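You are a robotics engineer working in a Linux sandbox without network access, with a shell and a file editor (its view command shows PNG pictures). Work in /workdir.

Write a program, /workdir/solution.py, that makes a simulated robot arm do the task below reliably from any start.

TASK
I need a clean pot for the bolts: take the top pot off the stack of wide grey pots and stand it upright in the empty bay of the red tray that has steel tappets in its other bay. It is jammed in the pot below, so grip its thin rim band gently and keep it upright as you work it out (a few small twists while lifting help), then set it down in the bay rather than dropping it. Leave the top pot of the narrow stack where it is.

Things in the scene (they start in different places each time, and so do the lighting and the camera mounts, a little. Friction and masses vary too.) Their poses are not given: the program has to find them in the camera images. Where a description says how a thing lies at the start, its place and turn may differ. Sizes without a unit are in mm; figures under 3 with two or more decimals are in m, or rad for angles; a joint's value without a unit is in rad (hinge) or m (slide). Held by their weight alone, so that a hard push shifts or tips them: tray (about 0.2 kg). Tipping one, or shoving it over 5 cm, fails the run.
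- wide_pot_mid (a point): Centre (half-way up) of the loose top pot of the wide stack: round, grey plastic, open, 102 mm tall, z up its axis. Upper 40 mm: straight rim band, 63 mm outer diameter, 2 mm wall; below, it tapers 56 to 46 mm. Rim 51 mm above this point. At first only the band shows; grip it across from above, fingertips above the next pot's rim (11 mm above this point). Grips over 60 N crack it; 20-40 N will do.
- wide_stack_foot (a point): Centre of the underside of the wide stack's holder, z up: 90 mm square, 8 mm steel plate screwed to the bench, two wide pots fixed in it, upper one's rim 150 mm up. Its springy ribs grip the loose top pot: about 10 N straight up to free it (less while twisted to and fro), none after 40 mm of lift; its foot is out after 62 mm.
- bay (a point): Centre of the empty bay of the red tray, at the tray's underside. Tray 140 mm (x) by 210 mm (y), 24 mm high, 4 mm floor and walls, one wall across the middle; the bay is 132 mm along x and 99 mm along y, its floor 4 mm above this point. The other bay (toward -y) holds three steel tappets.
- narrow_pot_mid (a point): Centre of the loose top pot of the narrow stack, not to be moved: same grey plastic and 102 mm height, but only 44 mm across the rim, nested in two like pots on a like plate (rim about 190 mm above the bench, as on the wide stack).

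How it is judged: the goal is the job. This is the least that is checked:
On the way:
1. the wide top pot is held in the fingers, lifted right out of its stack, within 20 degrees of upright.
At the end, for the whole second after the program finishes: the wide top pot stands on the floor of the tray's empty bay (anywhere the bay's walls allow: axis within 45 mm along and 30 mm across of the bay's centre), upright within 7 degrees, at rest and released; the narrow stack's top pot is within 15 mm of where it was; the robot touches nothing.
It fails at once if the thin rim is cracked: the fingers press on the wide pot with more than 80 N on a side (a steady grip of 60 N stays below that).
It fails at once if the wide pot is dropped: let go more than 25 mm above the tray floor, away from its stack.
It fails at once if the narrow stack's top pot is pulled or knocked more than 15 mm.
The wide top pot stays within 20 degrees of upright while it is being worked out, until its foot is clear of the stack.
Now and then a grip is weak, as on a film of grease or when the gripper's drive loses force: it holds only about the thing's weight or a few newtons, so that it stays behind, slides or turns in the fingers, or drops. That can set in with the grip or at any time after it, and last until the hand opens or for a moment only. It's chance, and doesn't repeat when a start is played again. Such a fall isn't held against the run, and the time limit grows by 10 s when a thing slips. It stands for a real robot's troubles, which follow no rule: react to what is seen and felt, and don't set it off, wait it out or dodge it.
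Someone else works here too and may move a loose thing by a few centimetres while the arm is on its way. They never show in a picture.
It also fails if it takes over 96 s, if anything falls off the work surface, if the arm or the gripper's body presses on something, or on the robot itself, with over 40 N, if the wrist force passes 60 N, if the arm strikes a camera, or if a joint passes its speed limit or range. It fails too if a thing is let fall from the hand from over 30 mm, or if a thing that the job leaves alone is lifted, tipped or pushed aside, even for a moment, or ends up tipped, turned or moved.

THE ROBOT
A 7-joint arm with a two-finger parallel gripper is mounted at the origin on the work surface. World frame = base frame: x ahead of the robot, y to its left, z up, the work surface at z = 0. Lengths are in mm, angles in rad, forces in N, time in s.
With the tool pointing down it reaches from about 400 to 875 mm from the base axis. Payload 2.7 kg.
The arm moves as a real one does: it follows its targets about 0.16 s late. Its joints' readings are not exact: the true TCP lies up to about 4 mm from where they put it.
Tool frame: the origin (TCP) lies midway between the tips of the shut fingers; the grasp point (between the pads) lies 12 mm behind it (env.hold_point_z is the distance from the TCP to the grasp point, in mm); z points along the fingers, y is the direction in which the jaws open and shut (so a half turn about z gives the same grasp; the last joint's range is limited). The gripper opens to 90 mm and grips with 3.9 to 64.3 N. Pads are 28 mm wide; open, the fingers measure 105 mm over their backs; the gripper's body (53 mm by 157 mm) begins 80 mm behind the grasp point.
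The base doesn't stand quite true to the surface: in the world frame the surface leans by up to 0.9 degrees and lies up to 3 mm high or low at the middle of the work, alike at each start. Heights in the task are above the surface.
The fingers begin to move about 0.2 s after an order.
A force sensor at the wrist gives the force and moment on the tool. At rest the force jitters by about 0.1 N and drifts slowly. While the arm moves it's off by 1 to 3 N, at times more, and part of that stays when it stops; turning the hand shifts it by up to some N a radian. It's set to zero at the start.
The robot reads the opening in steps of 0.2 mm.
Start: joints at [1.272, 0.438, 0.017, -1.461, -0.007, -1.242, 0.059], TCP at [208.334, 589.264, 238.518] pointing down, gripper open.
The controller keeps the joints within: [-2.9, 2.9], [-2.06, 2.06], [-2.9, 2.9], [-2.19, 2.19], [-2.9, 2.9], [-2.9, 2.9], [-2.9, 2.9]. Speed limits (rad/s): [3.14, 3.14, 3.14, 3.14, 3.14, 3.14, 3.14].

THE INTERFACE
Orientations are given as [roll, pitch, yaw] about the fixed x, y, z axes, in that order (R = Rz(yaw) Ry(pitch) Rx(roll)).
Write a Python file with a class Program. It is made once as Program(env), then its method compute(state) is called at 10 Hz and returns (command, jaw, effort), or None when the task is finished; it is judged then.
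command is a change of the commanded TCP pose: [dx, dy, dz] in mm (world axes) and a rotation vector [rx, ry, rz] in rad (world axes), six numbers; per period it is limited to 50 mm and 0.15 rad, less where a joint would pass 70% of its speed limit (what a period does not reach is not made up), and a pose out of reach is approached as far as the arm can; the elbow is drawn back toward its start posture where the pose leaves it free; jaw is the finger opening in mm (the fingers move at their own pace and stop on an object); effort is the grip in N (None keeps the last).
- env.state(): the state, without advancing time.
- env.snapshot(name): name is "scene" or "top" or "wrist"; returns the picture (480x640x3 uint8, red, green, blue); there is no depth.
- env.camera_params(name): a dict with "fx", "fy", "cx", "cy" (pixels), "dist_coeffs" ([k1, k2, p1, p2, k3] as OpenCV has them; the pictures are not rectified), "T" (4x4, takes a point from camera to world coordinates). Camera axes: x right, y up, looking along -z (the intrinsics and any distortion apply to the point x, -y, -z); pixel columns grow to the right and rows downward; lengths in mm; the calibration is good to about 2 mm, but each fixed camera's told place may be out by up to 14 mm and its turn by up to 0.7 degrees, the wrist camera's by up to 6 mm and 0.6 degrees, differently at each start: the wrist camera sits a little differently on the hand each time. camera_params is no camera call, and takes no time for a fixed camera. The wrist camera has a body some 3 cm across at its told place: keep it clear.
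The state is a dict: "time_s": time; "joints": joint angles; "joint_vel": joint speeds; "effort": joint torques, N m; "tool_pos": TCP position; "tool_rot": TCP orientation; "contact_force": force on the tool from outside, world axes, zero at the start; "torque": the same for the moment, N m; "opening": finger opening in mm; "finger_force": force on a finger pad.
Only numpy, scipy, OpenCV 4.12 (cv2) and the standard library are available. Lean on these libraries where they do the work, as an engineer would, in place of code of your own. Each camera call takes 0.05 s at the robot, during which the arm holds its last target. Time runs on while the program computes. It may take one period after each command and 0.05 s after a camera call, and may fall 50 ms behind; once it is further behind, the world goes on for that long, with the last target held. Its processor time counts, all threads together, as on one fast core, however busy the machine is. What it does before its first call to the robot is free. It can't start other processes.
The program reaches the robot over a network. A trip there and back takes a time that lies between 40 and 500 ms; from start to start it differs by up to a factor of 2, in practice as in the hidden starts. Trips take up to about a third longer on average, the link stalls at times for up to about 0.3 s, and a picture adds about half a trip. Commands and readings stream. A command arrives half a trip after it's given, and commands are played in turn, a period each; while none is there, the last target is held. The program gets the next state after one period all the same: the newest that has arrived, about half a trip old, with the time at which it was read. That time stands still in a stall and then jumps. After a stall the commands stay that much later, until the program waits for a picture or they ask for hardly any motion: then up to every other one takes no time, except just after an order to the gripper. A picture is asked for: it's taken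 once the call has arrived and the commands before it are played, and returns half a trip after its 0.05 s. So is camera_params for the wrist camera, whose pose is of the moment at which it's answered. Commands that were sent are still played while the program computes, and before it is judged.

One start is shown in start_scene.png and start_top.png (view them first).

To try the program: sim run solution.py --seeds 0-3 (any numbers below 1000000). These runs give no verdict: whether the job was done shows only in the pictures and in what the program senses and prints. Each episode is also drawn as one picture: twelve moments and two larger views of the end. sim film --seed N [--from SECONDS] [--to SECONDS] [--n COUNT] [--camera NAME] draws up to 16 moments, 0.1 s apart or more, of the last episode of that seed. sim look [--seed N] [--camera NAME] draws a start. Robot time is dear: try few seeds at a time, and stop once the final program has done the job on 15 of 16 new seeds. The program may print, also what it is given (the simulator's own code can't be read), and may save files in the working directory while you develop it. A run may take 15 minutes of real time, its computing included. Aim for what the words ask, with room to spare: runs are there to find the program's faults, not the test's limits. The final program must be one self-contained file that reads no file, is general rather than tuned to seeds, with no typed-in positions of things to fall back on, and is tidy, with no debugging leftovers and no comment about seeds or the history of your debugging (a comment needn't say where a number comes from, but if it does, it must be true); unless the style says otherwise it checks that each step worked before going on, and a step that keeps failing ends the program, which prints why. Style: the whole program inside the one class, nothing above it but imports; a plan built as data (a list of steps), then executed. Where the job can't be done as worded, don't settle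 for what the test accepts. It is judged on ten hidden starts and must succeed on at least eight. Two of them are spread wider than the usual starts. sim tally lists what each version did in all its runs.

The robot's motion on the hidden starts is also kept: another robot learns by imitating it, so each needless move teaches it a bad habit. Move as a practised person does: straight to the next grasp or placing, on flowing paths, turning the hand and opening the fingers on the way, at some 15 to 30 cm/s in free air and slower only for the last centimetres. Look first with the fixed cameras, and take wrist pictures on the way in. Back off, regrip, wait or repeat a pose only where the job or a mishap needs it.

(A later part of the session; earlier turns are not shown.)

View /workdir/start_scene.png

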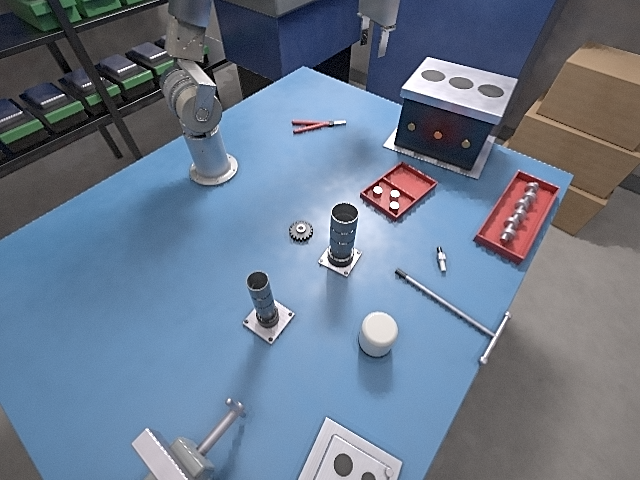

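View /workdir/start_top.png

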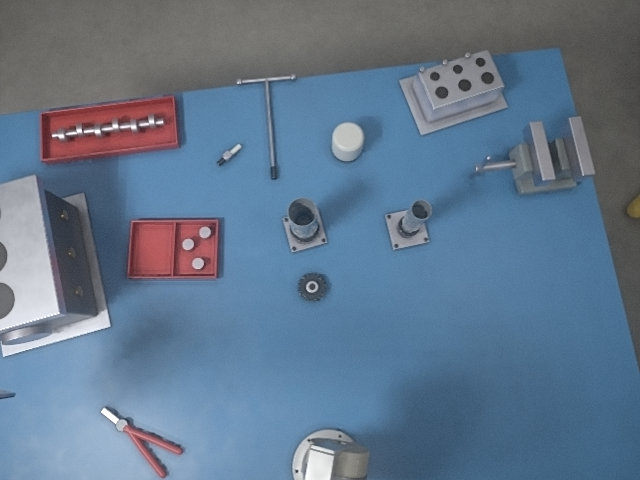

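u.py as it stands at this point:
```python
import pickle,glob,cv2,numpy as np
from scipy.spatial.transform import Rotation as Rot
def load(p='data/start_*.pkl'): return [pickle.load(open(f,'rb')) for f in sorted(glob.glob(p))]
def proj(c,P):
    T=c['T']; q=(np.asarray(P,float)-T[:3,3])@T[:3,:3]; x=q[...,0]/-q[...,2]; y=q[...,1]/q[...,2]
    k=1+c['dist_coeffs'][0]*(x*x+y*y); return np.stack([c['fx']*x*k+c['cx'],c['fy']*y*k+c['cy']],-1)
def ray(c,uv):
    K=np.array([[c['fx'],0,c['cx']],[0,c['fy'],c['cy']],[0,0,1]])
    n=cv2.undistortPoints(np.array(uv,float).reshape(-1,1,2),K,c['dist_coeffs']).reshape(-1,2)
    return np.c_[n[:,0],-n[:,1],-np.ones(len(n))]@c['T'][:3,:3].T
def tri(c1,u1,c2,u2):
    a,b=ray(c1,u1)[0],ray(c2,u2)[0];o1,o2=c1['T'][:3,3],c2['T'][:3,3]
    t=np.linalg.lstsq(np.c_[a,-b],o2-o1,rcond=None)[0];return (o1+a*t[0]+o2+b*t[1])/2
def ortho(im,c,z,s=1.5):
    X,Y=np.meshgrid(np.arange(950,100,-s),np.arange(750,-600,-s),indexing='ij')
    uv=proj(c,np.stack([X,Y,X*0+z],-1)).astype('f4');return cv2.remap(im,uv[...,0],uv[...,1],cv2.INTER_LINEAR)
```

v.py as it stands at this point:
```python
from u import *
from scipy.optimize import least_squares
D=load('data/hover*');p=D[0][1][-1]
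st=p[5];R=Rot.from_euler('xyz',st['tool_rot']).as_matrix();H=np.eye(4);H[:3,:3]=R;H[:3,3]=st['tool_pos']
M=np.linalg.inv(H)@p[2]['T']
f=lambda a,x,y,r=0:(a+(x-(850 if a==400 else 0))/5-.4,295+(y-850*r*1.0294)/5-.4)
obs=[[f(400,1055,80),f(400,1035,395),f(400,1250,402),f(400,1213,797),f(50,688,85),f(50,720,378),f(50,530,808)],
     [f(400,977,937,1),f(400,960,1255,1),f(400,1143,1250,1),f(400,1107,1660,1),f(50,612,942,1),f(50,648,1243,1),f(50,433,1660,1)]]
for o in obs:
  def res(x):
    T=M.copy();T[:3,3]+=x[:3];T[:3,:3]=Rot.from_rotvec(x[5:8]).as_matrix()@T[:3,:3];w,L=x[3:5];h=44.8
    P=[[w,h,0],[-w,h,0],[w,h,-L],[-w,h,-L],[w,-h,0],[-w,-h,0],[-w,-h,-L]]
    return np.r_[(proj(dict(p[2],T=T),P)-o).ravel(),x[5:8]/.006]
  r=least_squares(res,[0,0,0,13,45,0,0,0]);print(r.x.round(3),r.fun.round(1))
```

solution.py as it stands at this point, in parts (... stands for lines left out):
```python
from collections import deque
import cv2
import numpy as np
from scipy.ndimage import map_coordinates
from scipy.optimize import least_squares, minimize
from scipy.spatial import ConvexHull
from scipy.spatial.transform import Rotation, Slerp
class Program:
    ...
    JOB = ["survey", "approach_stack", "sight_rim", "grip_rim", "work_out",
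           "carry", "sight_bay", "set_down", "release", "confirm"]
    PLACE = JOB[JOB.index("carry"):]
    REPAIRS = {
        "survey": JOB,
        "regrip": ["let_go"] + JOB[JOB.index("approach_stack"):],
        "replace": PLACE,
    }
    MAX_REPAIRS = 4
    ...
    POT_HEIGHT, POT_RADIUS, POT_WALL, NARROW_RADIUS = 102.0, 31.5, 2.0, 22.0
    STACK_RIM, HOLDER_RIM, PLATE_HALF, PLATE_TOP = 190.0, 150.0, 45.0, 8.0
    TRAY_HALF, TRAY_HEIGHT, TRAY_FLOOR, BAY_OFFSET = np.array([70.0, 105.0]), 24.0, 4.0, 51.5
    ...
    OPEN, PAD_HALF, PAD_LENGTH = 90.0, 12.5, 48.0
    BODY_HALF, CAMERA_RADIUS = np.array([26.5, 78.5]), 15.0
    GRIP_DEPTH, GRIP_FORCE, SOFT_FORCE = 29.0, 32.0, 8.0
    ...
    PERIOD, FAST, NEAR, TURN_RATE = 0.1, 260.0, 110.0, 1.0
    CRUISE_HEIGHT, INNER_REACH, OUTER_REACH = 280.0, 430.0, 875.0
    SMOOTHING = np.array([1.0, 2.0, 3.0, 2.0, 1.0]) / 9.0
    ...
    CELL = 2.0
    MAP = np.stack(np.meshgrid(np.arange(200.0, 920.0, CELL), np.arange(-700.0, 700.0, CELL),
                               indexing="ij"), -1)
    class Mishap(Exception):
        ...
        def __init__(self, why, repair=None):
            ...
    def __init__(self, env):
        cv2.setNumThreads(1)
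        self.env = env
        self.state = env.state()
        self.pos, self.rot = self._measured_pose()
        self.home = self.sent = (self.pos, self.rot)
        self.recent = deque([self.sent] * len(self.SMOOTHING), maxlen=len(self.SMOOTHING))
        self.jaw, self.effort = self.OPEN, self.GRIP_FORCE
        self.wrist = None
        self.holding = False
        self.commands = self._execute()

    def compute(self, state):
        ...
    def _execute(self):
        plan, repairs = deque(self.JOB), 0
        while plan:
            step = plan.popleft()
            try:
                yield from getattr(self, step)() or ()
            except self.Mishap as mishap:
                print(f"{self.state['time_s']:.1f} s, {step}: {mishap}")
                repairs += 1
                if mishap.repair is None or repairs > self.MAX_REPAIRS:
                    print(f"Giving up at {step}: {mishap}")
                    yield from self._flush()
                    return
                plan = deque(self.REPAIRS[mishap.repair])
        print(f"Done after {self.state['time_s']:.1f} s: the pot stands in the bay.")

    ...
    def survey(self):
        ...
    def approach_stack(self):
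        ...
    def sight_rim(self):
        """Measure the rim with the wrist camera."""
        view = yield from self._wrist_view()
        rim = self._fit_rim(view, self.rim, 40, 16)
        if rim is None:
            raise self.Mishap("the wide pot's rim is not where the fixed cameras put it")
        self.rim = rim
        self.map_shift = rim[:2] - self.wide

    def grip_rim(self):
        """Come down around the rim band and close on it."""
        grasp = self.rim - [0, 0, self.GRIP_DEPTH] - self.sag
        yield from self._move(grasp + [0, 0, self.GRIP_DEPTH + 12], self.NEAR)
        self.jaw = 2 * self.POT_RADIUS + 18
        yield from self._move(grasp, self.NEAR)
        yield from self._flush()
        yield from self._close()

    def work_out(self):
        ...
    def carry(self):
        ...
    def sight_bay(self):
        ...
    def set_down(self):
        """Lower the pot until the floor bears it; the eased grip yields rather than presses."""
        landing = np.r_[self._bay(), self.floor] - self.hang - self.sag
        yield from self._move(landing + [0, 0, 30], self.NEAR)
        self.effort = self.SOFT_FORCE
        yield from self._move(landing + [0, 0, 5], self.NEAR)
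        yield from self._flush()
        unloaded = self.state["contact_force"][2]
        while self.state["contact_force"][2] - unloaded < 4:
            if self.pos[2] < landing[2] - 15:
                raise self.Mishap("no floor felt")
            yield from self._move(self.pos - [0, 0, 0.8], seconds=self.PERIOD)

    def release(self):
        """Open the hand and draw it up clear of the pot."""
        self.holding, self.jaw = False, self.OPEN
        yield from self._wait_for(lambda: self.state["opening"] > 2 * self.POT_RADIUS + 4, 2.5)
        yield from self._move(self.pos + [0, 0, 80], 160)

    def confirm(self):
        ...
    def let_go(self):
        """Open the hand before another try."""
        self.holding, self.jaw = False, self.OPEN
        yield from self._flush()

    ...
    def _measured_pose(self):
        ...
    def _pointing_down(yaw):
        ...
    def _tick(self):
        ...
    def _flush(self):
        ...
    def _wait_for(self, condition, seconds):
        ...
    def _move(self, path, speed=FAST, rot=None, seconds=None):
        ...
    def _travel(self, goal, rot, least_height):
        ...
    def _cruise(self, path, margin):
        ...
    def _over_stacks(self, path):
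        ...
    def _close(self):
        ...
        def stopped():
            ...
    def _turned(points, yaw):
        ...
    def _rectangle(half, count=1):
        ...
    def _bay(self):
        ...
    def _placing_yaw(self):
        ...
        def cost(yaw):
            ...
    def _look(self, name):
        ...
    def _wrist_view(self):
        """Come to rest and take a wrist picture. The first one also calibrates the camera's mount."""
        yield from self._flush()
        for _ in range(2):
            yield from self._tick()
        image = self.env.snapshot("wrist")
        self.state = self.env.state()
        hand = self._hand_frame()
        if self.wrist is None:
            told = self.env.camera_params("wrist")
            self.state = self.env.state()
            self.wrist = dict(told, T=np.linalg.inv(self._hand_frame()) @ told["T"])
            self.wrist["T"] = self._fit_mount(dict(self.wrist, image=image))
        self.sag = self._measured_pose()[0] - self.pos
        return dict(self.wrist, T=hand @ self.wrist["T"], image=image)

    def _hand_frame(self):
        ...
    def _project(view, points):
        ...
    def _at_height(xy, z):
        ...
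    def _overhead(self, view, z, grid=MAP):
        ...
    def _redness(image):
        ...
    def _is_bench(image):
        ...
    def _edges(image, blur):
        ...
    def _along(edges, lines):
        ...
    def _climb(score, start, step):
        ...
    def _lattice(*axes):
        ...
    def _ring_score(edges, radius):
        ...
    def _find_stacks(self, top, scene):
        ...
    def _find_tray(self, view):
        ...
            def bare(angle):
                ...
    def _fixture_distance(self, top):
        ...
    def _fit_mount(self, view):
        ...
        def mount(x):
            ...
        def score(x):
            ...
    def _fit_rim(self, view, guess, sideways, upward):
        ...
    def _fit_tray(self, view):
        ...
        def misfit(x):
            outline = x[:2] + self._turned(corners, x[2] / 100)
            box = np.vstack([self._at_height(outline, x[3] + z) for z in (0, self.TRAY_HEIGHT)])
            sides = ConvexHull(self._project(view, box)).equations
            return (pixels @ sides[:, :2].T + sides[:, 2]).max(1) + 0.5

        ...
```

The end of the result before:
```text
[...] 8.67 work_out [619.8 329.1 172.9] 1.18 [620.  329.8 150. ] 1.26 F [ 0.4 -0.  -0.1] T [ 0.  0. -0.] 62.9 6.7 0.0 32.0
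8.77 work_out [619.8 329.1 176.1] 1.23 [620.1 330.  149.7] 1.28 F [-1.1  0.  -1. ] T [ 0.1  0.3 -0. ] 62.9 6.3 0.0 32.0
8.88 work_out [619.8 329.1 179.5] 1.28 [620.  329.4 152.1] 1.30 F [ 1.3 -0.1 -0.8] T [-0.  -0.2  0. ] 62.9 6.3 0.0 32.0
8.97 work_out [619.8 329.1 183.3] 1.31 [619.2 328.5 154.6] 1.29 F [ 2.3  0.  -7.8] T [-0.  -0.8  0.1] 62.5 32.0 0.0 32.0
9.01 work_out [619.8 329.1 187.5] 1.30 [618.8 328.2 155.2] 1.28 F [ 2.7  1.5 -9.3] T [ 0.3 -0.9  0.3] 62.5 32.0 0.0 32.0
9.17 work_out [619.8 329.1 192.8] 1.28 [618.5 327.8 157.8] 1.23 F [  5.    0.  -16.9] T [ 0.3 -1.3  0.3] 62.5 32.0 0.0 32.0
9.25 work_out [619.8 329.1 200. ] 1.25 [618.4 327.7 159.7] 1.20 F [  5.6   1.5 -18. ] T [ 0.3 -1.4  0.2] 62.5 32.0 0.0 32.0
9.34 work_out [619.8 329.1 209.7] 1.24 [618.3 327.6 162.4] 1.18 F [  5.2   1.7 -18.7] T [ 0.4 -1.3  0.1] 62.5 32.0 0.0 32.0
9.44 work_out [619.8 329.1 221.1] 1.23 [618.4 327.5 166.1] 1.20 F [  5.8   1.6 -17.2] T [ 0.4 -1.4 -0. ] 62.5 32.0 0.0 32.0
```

```bash
cd /workdir; python3 - <<'E'
s=open('solution.py').read()
s=s.replace("sides[:, 2]).max(1) + 0.5","sides[:, 2]).max(1) - 0.5")
s=s.replace('''        self.wrist = None
''','''        told = env.camera_params("wrist")
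        self.wrist = dict(told, T=np.linalg.inv(self._hand_frame()) @ told["T"])
        self.calibrated = False
''')
s=s.replace('''        hand = self._hand_frame()
        if self.wrist is None:
            told = self.env.camera_params("wrist")
            self.state = self.env.state()
            self.wrist = dict(told, T=np.linalg.inv(self._hand_frame()) @ told["T"])
            self.wrist["T"] = self._fit_mount(dict(self.wrist, image=image))
        self.sag = self._measured_pose()[0] - self.pos
        return dict(self.wrist, T=hand @ self.wrist["T"], image=image)
''','''        if not self.calibrated:
            self.wrist["T"], self.calibrated = self._fit_mount(dict(self.wrist, image=image)), True
        return dict(self.wrist, T=self._hand_frame() @ self.wrist["T"], image=image)
''')
s=s.replace(" - self.sag","")
s=s.replace('''        yield from self._flush()
        yield from self._close()
''','''        yield from self._flush()
        # The arm stops just short of its target; with the target there it won't bear down on the stack.
        self.pos = self.pos + [0, 0, 1.0]
        yield from self._close()
''')
s=s.replace("landing + [0, 0, 5]","landing + [0, 0, 3]").replace("[0, 0, 0.8]","[0, 0, 0.6]")
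open('solution.py','w').write(s)
E
cat > drop.py <<'E'

_Q=Program
class Program(_Q):
    def _execute(s):
        for n in s.JOB[:5]: yield from getattr(s,n)() or ()
        s.holding=False
        for i,c in enumerate(s.carry()):
            if i==6: s.jaw=90.
            yield c
            if i==14: break
        yield from s._flush()
        yield from s._travel(s.home[0],s.home[1],lambda p:s._cruise(p,50))
        yield from s._flush()
        yield from s._wait_for(lambda:False,.3)
        s._look('top');s._look('scene')
E
cat solution.py tail.py drop.py > dev.py; sim run dev.py --seeds 3-5
```

```text
seed 3: ran (18.85 s, 0.35 s of it while the program computed)
  peaks (forces smoothed over 0.04 s; joint_speed as a share of its limit): {'wrist_N': 19.39, 'joint_speed': 0.21}
  printed:
    mount [-0.2   0.86  5.07] [-0.08  0.1   0.01]
    6.8 sight_rim rim [ 550.16 -402.37  180.03] guess [ 552. -410.  190.] hand [ 552.21 -408.99  236.11]
    /workdir/data/run_17716985.pkl
seed 4: ran (19.48 s, 0.31 s of it while the program computed)
  peaks (forces smoothed over 0.04 s; joint_speed as a share of its limit): {'wrist_N': 18.8, 'joint_speed': 0.21}
  printed:
    mount [-1.19  1.09 -1.88] [-0.   -0.    0.07]
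    7.0 sight_rim rim [ 538.86 -359.76  181.08] guess [ 524. -350.  190.] hand [ 524.17 -348.98  236.57]
    /workdir/data/run_17718098.pkl
seed 5: ran (18.29 s, 0.32 s of it while the program computed)
  peaks (forces smoothed over 0.04 s; joint_speed as a share of its limit): {'wrist_N': 24.36, 'joint_speed': 0.2}
  printed:
    mount [-4.97  0.48 -0.81] [ 0.27  0.09 -0.2 ]
    5.4 sight_rim rim [590.45 127.67 178.92] guess [586. 126. 190.] hand [585.8  127.56 236.42]
    /workdir/data/run_17717234.pkl
seed 3 drawn, picture: /workdir/pics/film_21_3.png
seed 4 drawn, picture: /workdir/pics/film_21_4.png
seed 5 drawn, picture: /workdir/pics/film_21_5.png
3 run
```

View /workdir/pics/film_21_3.png

```bash
cd /workdir; mkdir -p data/drop; mv data/run_1771* data/drop; cat > v.py <<'E'
from u import *
rows=[]
for d in load('data/drop/*'):
    T=[v[2]['image'] for v in d['views'] if v[1]=='top'];S=[v[2]['image'] for v in d['views'] if v[1]=='scene']
    rows.append(np.hstack([T[-1],np.clip(cv2.absdiff(T[0],T[-1])*4.,0,255).astype('u1'),S[-1]]))
cv2.imwrite('pics/w.png',np.vstack(rows)[:,:,::-1])
E
python3 v.py
```

View /workdir/pics/w.png

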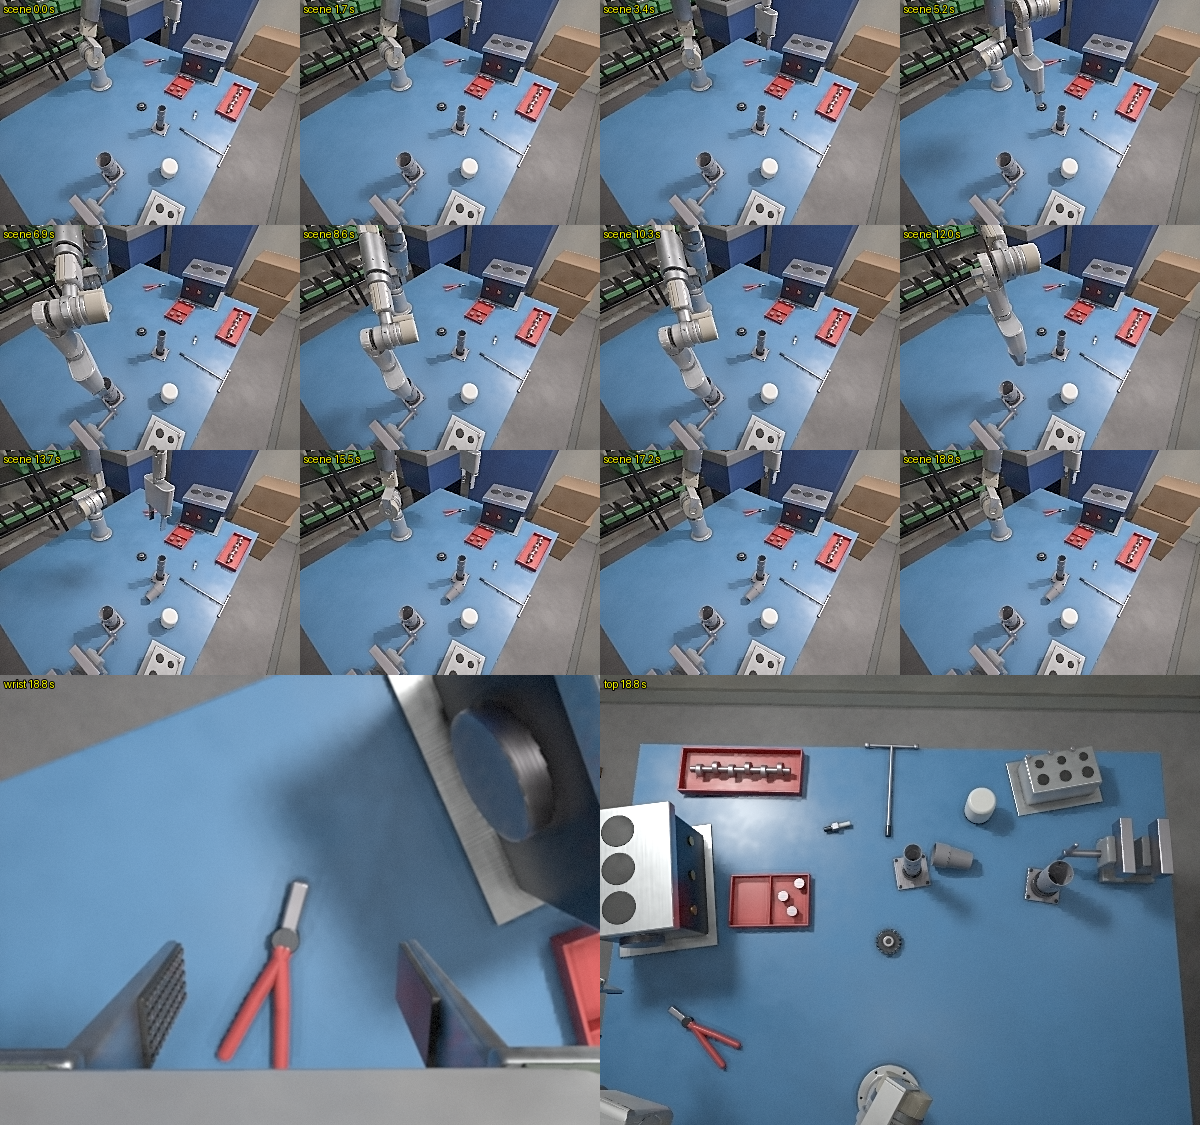

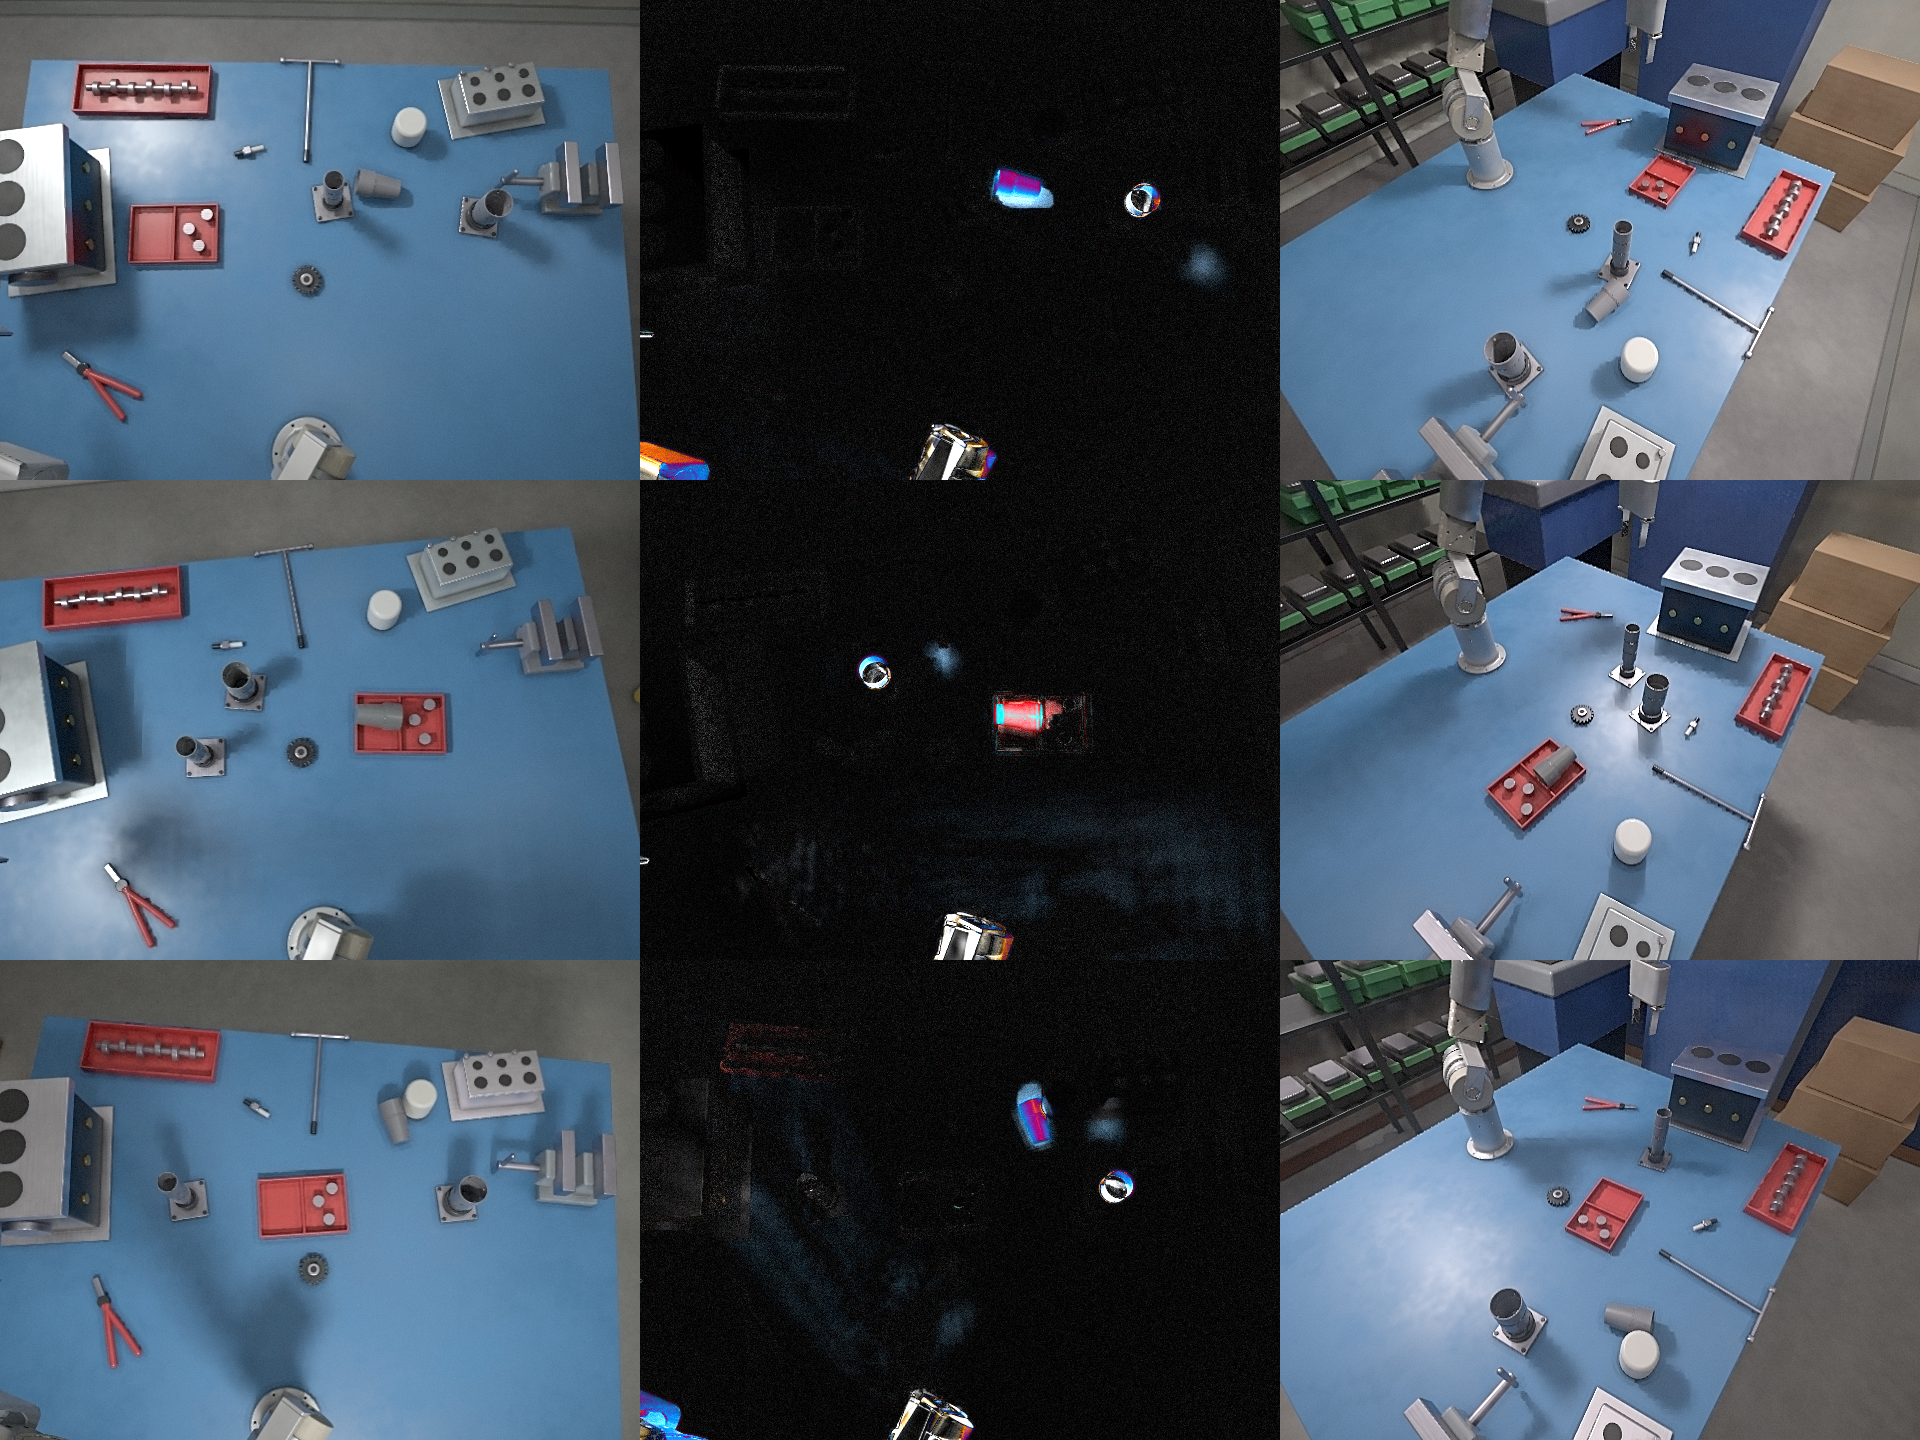

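```bash
cd /workdir; cat > st.py <<'E'
from u import *
import sys
np.set_printoptions(precision=1,suppress=True,linewidth=200)
for f in sys.argv[1:]:
    d=pickle.load(open(f,'rb'));L=d['log'];A=d['attrs']
    W=[l[1] for l in L if l[0] in('work_out','carry')]
    if not W: continue
    z0=W[0]['tool_pos'][2]
    pull=[-s['contact_force'][2] for s in W[:30] if 5<s['tool_pos'][2]-z0<22]
    H=[l for l in L if l[0] in('work_out','carry','sight_bay')]
    weak=['%.1f:%.0f/%.0f'%(l[1]['time_s'],l[1]['finger_force'],l[1]['opening']) for l in H if l[1]['finger_force']<25]
    c=[l[1]['tool_pos'][2] for l in L if l[0] in('set_down','release') and l[1]['contact_force'][2]>2.5 and l[1]['tool_pos'][2]<110]
    print(f[-12:-4],'pull',np.array(pull),'hang',A.get('hang'),'contact-pred %.1f'%(c[0]+A['hang'][2]-A['floor']) if c and 'floor' in A else None,'weak',weak[:3],len(weak))
E
python3 - <<'E'
s=open('solution.py').read()
s=s.replace('''        self.holding, self.jaw = False, self.OPEN
        yield from self._flush()
''','''        self.holding, self.jaw = False, self.OPEN
        yield from self._flush()
        self.rim = self.rim + [0, 0, 15]
''')
s=s.replace("self._fit_rim(view, self.rim, 40, 16)","self._fit_rim(view, self.rim, 40, 24)")
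open('solution.py','w').write(s)
E
mkdir -p data/old; mv data/run_* data/old; cat solution.py tail.py > dev.py; sim run dev.py --seeds 6-15 | grep -v -e drawn; python3 st.py data/run_*
```

```text
seed 6: ran (21.75 s, 0.48 s of it while the program computed)
  peaks (forces smoothed over 0.04 s; joint_speed as a share of its limit): {'wrist_N': 18.78, 'joint_speed': 0.18}
  printed:
    mount [ 0.3  -0.13  7.12] [ 0.08 -0.11  0.12]
    6.2 sight_rim rim [528.25  68.22 177.64] guess [526.  68. 190.] hand [526.14  69.13 236.21]
    13.4 sight_bay rim [ 467.17 -291.77  175.38] guess [ 467.06 -288.43  163.47] hand [ 467.06 -288.43  144.47]
    tray (array([ 461.09, -340.96]), np.float64(-0.05790607593634039)) -> ((array([ 459.94, -340.49]), np.float64(-0.057305318559080234)), np.float64(-0.9753000303942585))
    20.1 confirm rim [ 465.51 -286.46  101.28] guess [ 465.13 -288.86  101.02] hand [ 465.26 -284.77  139.2 ]
    Done after 20.1 s: the pot stands in the bay.
    /workdir/data/run_17792093.pkl
seed 7: ran (20.14 s, 0.52 s of it while the program computed)
  peaks (forces smoothed over 0.04 s; joint_speed as a share of its limit): {'wrist_N': 19.92, 'joint_speed': 0.19}
  printed:
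    mount [0.14 3.15 3.52] [ 0.18 -0.02  0.02]
    5.3 sight_rim rim [419.52 239.8  177.5 ] guess [416. 238. 190.] hand [416.22 237.82 236.25]
    12.6 sight_bay rim [ 512.2  -117.21  175.45] guess [ 512.09 -117.1   162.83] hand [ 512.09 -117.1   143.83]
    tray (array([ 501.13, -171.32]), np.float64(-0.12970252464358167)) -> ((array([ 500.42, -175.42]), np.float64(-0.12642137567786307)), np.float64(0.759395065983588))
    18.6 confirm rim [ 512.14 -120.65  101.19] guess [ 510.43 -122.54  102.76] hand [ 510.42 -121.6   142.72]
    Done after 18.6 s: the pot stands in the bay.
    /workdir/data/run_17793642.pkl
seed 8: ran (19.39 s, 0.47 s of it while the program computed)
  peaks (forces smoothed over 0.04 s; joint_speed as a share of its limit): {'wrist_N': 24.79, 'joint_speed': 0.21}
  printed:
    mount [1.37 2.95 3.14] [ 0.13 -0.01 -0.34]
    6.4 sight_rim rim [ 373.63 -252.82  178.99] guess [ 374. -258.  190.] hand [ 374.79 -256.32  236.67]
    12.9 sight_bay rim [504.07 -16.26 178.11] guess [505.02 -14.07 162.76] hand [505.02 -14.07 143.76]
    tray (array([512.92, -72.42]), np.float64(0.13552768801309617)) -> ((array([513.7 , -72.48]), np.float64(0.14968191717174836)), np.float64(-1.5667050391602926))
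    17.8 confirm rim [506.13 -17.09 100.28] guess [505.65 -16.37 100.43] hand [506.47 -13.64 139.85]
    Done after 17.8 s: the pot stands in the bay.
    /workdir/data/run_17788441.pkl
seed 9: ran (18.74 s, 0.46 s of it while the program computed)
  peaks (forces smoothed over 0.04 s; joint_speed as a share of its limit): {'wrist_N': 24.14, 'joint_speed': 0.16}
  printed:
    mount [-0.18 -1.03  3.03] [ 0.17  0.01 -0.14]
    4.9 sight_rim rim [575.92 228.73 182.86] guess [590. 232. 190.] hand [590.78 233.97 237.5 ]
    12.2 sight_bay rim [ 442.31 -214.49  172.7 ] guess [ 443.23 -211.59  163.87] hand [ 443.23 -211.59  144.87]
    tray (array([ 464.14, -259.71]), np.float64(0.13552766212895706)) -> ((array([ 467.85, -261.97]), np.float64(0.14716055712404086)), np.float64(-1.7295392210196585))
    17.2 confirm rim [ 447.19 -213.41  101.92] guess [ 446.22 -214.3   100.27] hand [ 446.56 -211.67  147.63]
    Done after 17.2 s: the pot stands in the bay.
    /workdir/data/run_17789632.pkl
seed 10: ran (18.67 s, 0.42 s of it while the program computed)
  peaks (forces smoothed over 0.04 s; joint_speed as a share of its limit): {'wrist_N': 21.5, 'joint_speed': 0.16}
  printed:
    mount [ 3.3   5.14 -0.52] [ 0.05 -0.05 -0.  ]
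    4.5 sight_rim rim [574.94 306.69 176.99] guess [576. 306. 190.] hand [576.19 308.08 237.22]
    12.2 sight_bay rim [ 542.14 -153.47  178.18] guess [ 542.35 -152.38  164.27] hand [ 542.35 -152.38  145.27]
    tray (array([ 533.55, -204.57]), np.float64(-0.18164882852942704)) -> ((array([ 537.47, -209.65]), np.float64(-0.1705407195756244)), np.float64(-1.4531325176429863))
    17.2 confirm rim [ 545.72 -157.95  101.06] guess [ 545.15 -158.2   100.55] hand [ 545.31 -156.66  142.05]
    Done after 17.2 s: the pot stands in the bay.
    /workdir/data/run_17811723.pkl
seed 11: ran (19.61 s, 0.44 s of it while the program computed)
  peaks (forces smoothed over 0.04 s; joint_speed as a share of its limit): {'wrist_N': 19.84, 'joint_speed': 0.2}
  printed:
    mount [ 5.34 -0.71  0.46] [ 0.19 -0.14 -0.19]
    6.6 sight_rim rim [ 508.25 -313.11  181.73] guess [ 494. -308.  190.] hand [ 494.18 -306.7   236.39]
    13.0 sight_bay rim [486.54 -63.04 175.63] guess [485.83 -65.25 163.27] hand [485.83 -65.25 144.27]
    tray (array([ 458.55, -112.9 ]), np.float64(-0.2310905670835677)) -> ((array([ 459.93, -112.17]), np.float64(-0.2306392981962304)), np.float64(-2.1037533928985237))
    18.1 confirm rim [486.   -69.18 101.12] guess [485.95 -67.15  99.9 ] hand [485.16 -68.77 143.49]
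    Done after 18.1 s: the pot stands in the bay.
    /workdir/data/run_17814929.pkl
seed 12: ran (20.99 s, 0.47 s of it while the program computed)
  peaks (forces smoothed over 0.04 s; joint_speed as a share of its limit): {'wrist_N': 21.04, 'joint_speed': 0.15}
  printed:
    mount [-2.54  1.86  5.48] [ 0.16  0.08 -0.29]
    5.3 sight_rim rim [525.2  355.87 175.23] guess [528. 362. 190.] hand [527.76 363.15 236.37]
    13.4 sight_bay rim [ 643.7  -183.1   178.17] guess [ 644.07 -181.33  163.35] hand [ 644.07 -181.33  144.35]
    tray (array([ 637.29, -226.99]), np.float64(-0.16977815914811917)) -> ((array([ 643.83, -236.94]), np.float64(-0.15193731899941412)), np.float64(-0.6818400869112029))
    19.3 confirm rim [ 649.91 -190.88   99.58] guess [ 648.83 -192.16  101.32] hand [ 649.12 -189.93  139.5 ]
    Done after 19.3 s: the pot stands in the bay.
    /workdir/data/run_17818443.pkl
seed 13: ran (18.47 s, 0.53 s of it while the program computed)
  peaks (forces smoothed over 0.04 s; joint_speed as a share of its limit): {'wrist_N': 24.63, 'joint_speed': 0.17}
  printed:
    mount [ 0.61 -1.69  4.83] [ 0.16 -0.14 -0.07]
    3.9 sight_rim rim [440.66 369.22 180.29] guess [450. 382. 190.] hand [451.63 380.35 236.98]
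    11.6 sight_bay rim [ 571.72 -189.87  173.66] guess [ 572.   -189.3   163.99] hand [ 572.   -189.3   144.99]
    tray (array([ 574.11, -229.07]), np.float64(-0.12062364257818682)) -> ((array([ 573.65, -225.87]), np.float64(-0.11550232915977622)), np.float64(-0.023521329760777476))
    17.0 confirm rim [ 572.06 -186.56  100.55] guess [ 570.25 -187.5   101.98] hand [ 570.48 -186.46  145.3 ]
    Done after 17.0 s: the pot stands in the bay.
    /workdir/data/run_17817138.pkl
seed 14: ran (22.52 s, 0.47 s of it while the program computed)
  peaks (forces smoothed over 0.04 s; joint_speed as a share of its limit): {'wrist_N': 19.79, 'joint_speed': 0.2}
  printed:
    mount [2.46 0.02 3.06] [ 0.09 -0.03 -0.11]
    7.0 sight_rim rim [ 556.87 -341.86  185.63] guess [ 556. -326.  190.] hand [ 556.14 -324.94  236.5 ]
    15.3 sight_bay rim [452.06 323.35 173.94] guess [451.81 323.75 163.3 ] hand [451.81 323.75 144.3 ]
    tray (array([460.25, 289.27]), np.float64(0.1920478765347241)) -> ((array([470.02, 290.11]), np.float64(0.17652462889552428)), np.float64(-3.501320245304062))
    21.0 confirm rim [461.95 324.2   98.99] guess [461.85 324.95  98.5 ] hand [461.69 325.66 142.32]
    Done after 21.0 s: the pot stands in the bay.
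    /workdir/data/run_17837976.pkl
seed 15: ran (20.05 s, 0.48 s of it while the program computed)
  peaks (forces smoothed over 0.04 s; joint_speed as a share of its limit): {'wrist_N': 19.08, 'joint_speed': 0.22}
  printed:
    mount [-1.25  7.23  6.12] [ 0.3  -0.02 -0.23]
    4.8 sight_rim rim [467.9  376.16 177.09] guess [468. 386. 190.] hand [468.84 385.34 236.67]
    13.1 sight_bay rim [ 396.68 -260.68  176.9 ] guess [ 395.97 -261.53  163.06] hand [ 395.97 -261.53  144.06]
    tray (array([ 405.57, -303.86]), np.float64(0.18311062217778445)) -> ((array([ 406.45, -306.28]), np.float64(0.18871915693287483)), np.float64(-2.2193919422106596))
    18.5 confirm rim [ 396.81 -265.5   102.95] guess [ 396.69 -265.53   99.78] hand [ 395.34 -266.31  142.39]
    Done after 18.5 s: the pot stands in the bay.
    /workdir/data/run_17840247.pkl
10 run
17788441 pull [18.8 14.5 12.4 12. ] hang [ -1.   -2.2 -67.6] contact-pred -1.1 weak [] 0
17789632 pull [17.9 15.  14.5 12.1 10.7] hang [ -0.9  -2.9 -74.2] contact-pred 0.4 weak [] 0
17792093 pull [13.  14.9 14.3 13.5 12.1  9.   8.9] hang [  0.1  -3.3 -71.1] contact-pred -3.8 weak [] 0
17793642 pull [15.1 15.2 15.4 14.7 12.4] hang [  0.1  -0.1 -70.4] contact-pred -2.3 weak ['7.9:18/63', '8.0:8/63', '8.0:8/63'] 9
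17811723 pull [14.3 14.4 12.9 10.8  9.5] hang [ -0.2  -1.1 -69.1] contact-pred -0.4 weak [] 0
17814929 pull [19.3 15.9 13.3 13.2 10.8] hang [  0.7   2.2 -70.6] contact-pred 0.9 weak ['11.7:7/63'] 1
17817138 pull [17.8 16.7 14.1 12.6  9.3] hang [ -0.3  -0.6 -73.3] contact-pred -2.3 weak [] 0
17818443 pull [16.5 16.9 15.9 14.3 12.1] hang [ -0.4  -1.8 -68.2] contact-pred -1.4 weak [] 0
17837976 pull [19.2 17.8 15.6 14.  10.6] hang [  0.2  -0.4 -72.4] contact-pred -0.2 weak [] 0
17840247 pull [15.7 15.2 14.3 11.6 11.6 11.6] hang [  0.7   0.8 -69.2] contact-pred 1.6 weak [] 0
```

```bash
cd /workdir; cat > kin.py <<'E'
from u import *
from scipy.optimize import least_squares
S=[l[1] for d in load('data/run_*')+load('data/drop/*') for l in d['log'][::6]]
Q=np.array([s['joints'] for s in S]);P=np.array([s['tool_pos'] for s in S])
Z=Rot.from_euler('xyz',[s['tool_rot'] for s in S]).apply([0,0,1])
import itertools
best=[]
for sg in itertools.product([1,-1],repeat=4):
    R1=Rot.from_euler('z',Q[:,0])*Rot.from_euler('y',Q[:,1])
    R2=R1*Rot.from_euler('z',sg[0]*Q[:,2])*Rot.from_euler('y',sg[1]*Q[:,3])
    R3=R2*Rot.from_euler('z',sg[2]*Q[:,4])*Rot.from_euler('y',sg[3]*Q[:,5])
    A=np.stack([np.tile([0,0,1.],(len(Q),1))]+[R.apply([0,0,1]) for R in(R1,R2,R3)],-1).reshape(-1,4)
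    x=np.linalg.lstsq(A,P.ravel(),rcond=None)[0];best.append((np.abs(A@x-P.ravel()).max(),np.abs(R3.apply([0,0,1])-Z).max(),sg,x))
print(sorted(best,key=lambda b:b[0])[:2]);print(Q.min(0),Q.max(0))
E
python3 kin.py; sim film --seed 14 --from 14 --to 20 --n 4 --camera scene
```

```text
[(np.float64(47.586830069042065), np.float64(1.919348335775367), (1, -1, 1, 1), array([-35.30718042, 463.06158068, 441.74561853,   1.26031664])), (np.float64(48.9285267523326), np.float64(1.9173986572210389), (1, -1, -1, 1), array([-28.30532661, 475.42229572, 455.64168   , -20.63763243]))]
[-0.57864382  0.03505275 -0.42636607 -1.99017811 -0.10166719 -1.3643021
 -1.89266138] [ 1.27210223  0.69730347  0.34501716 -1.23115179  0.15087951 -0.73189025
  0.06499282]
picture: /workdir/pics/part_0_14.png
```

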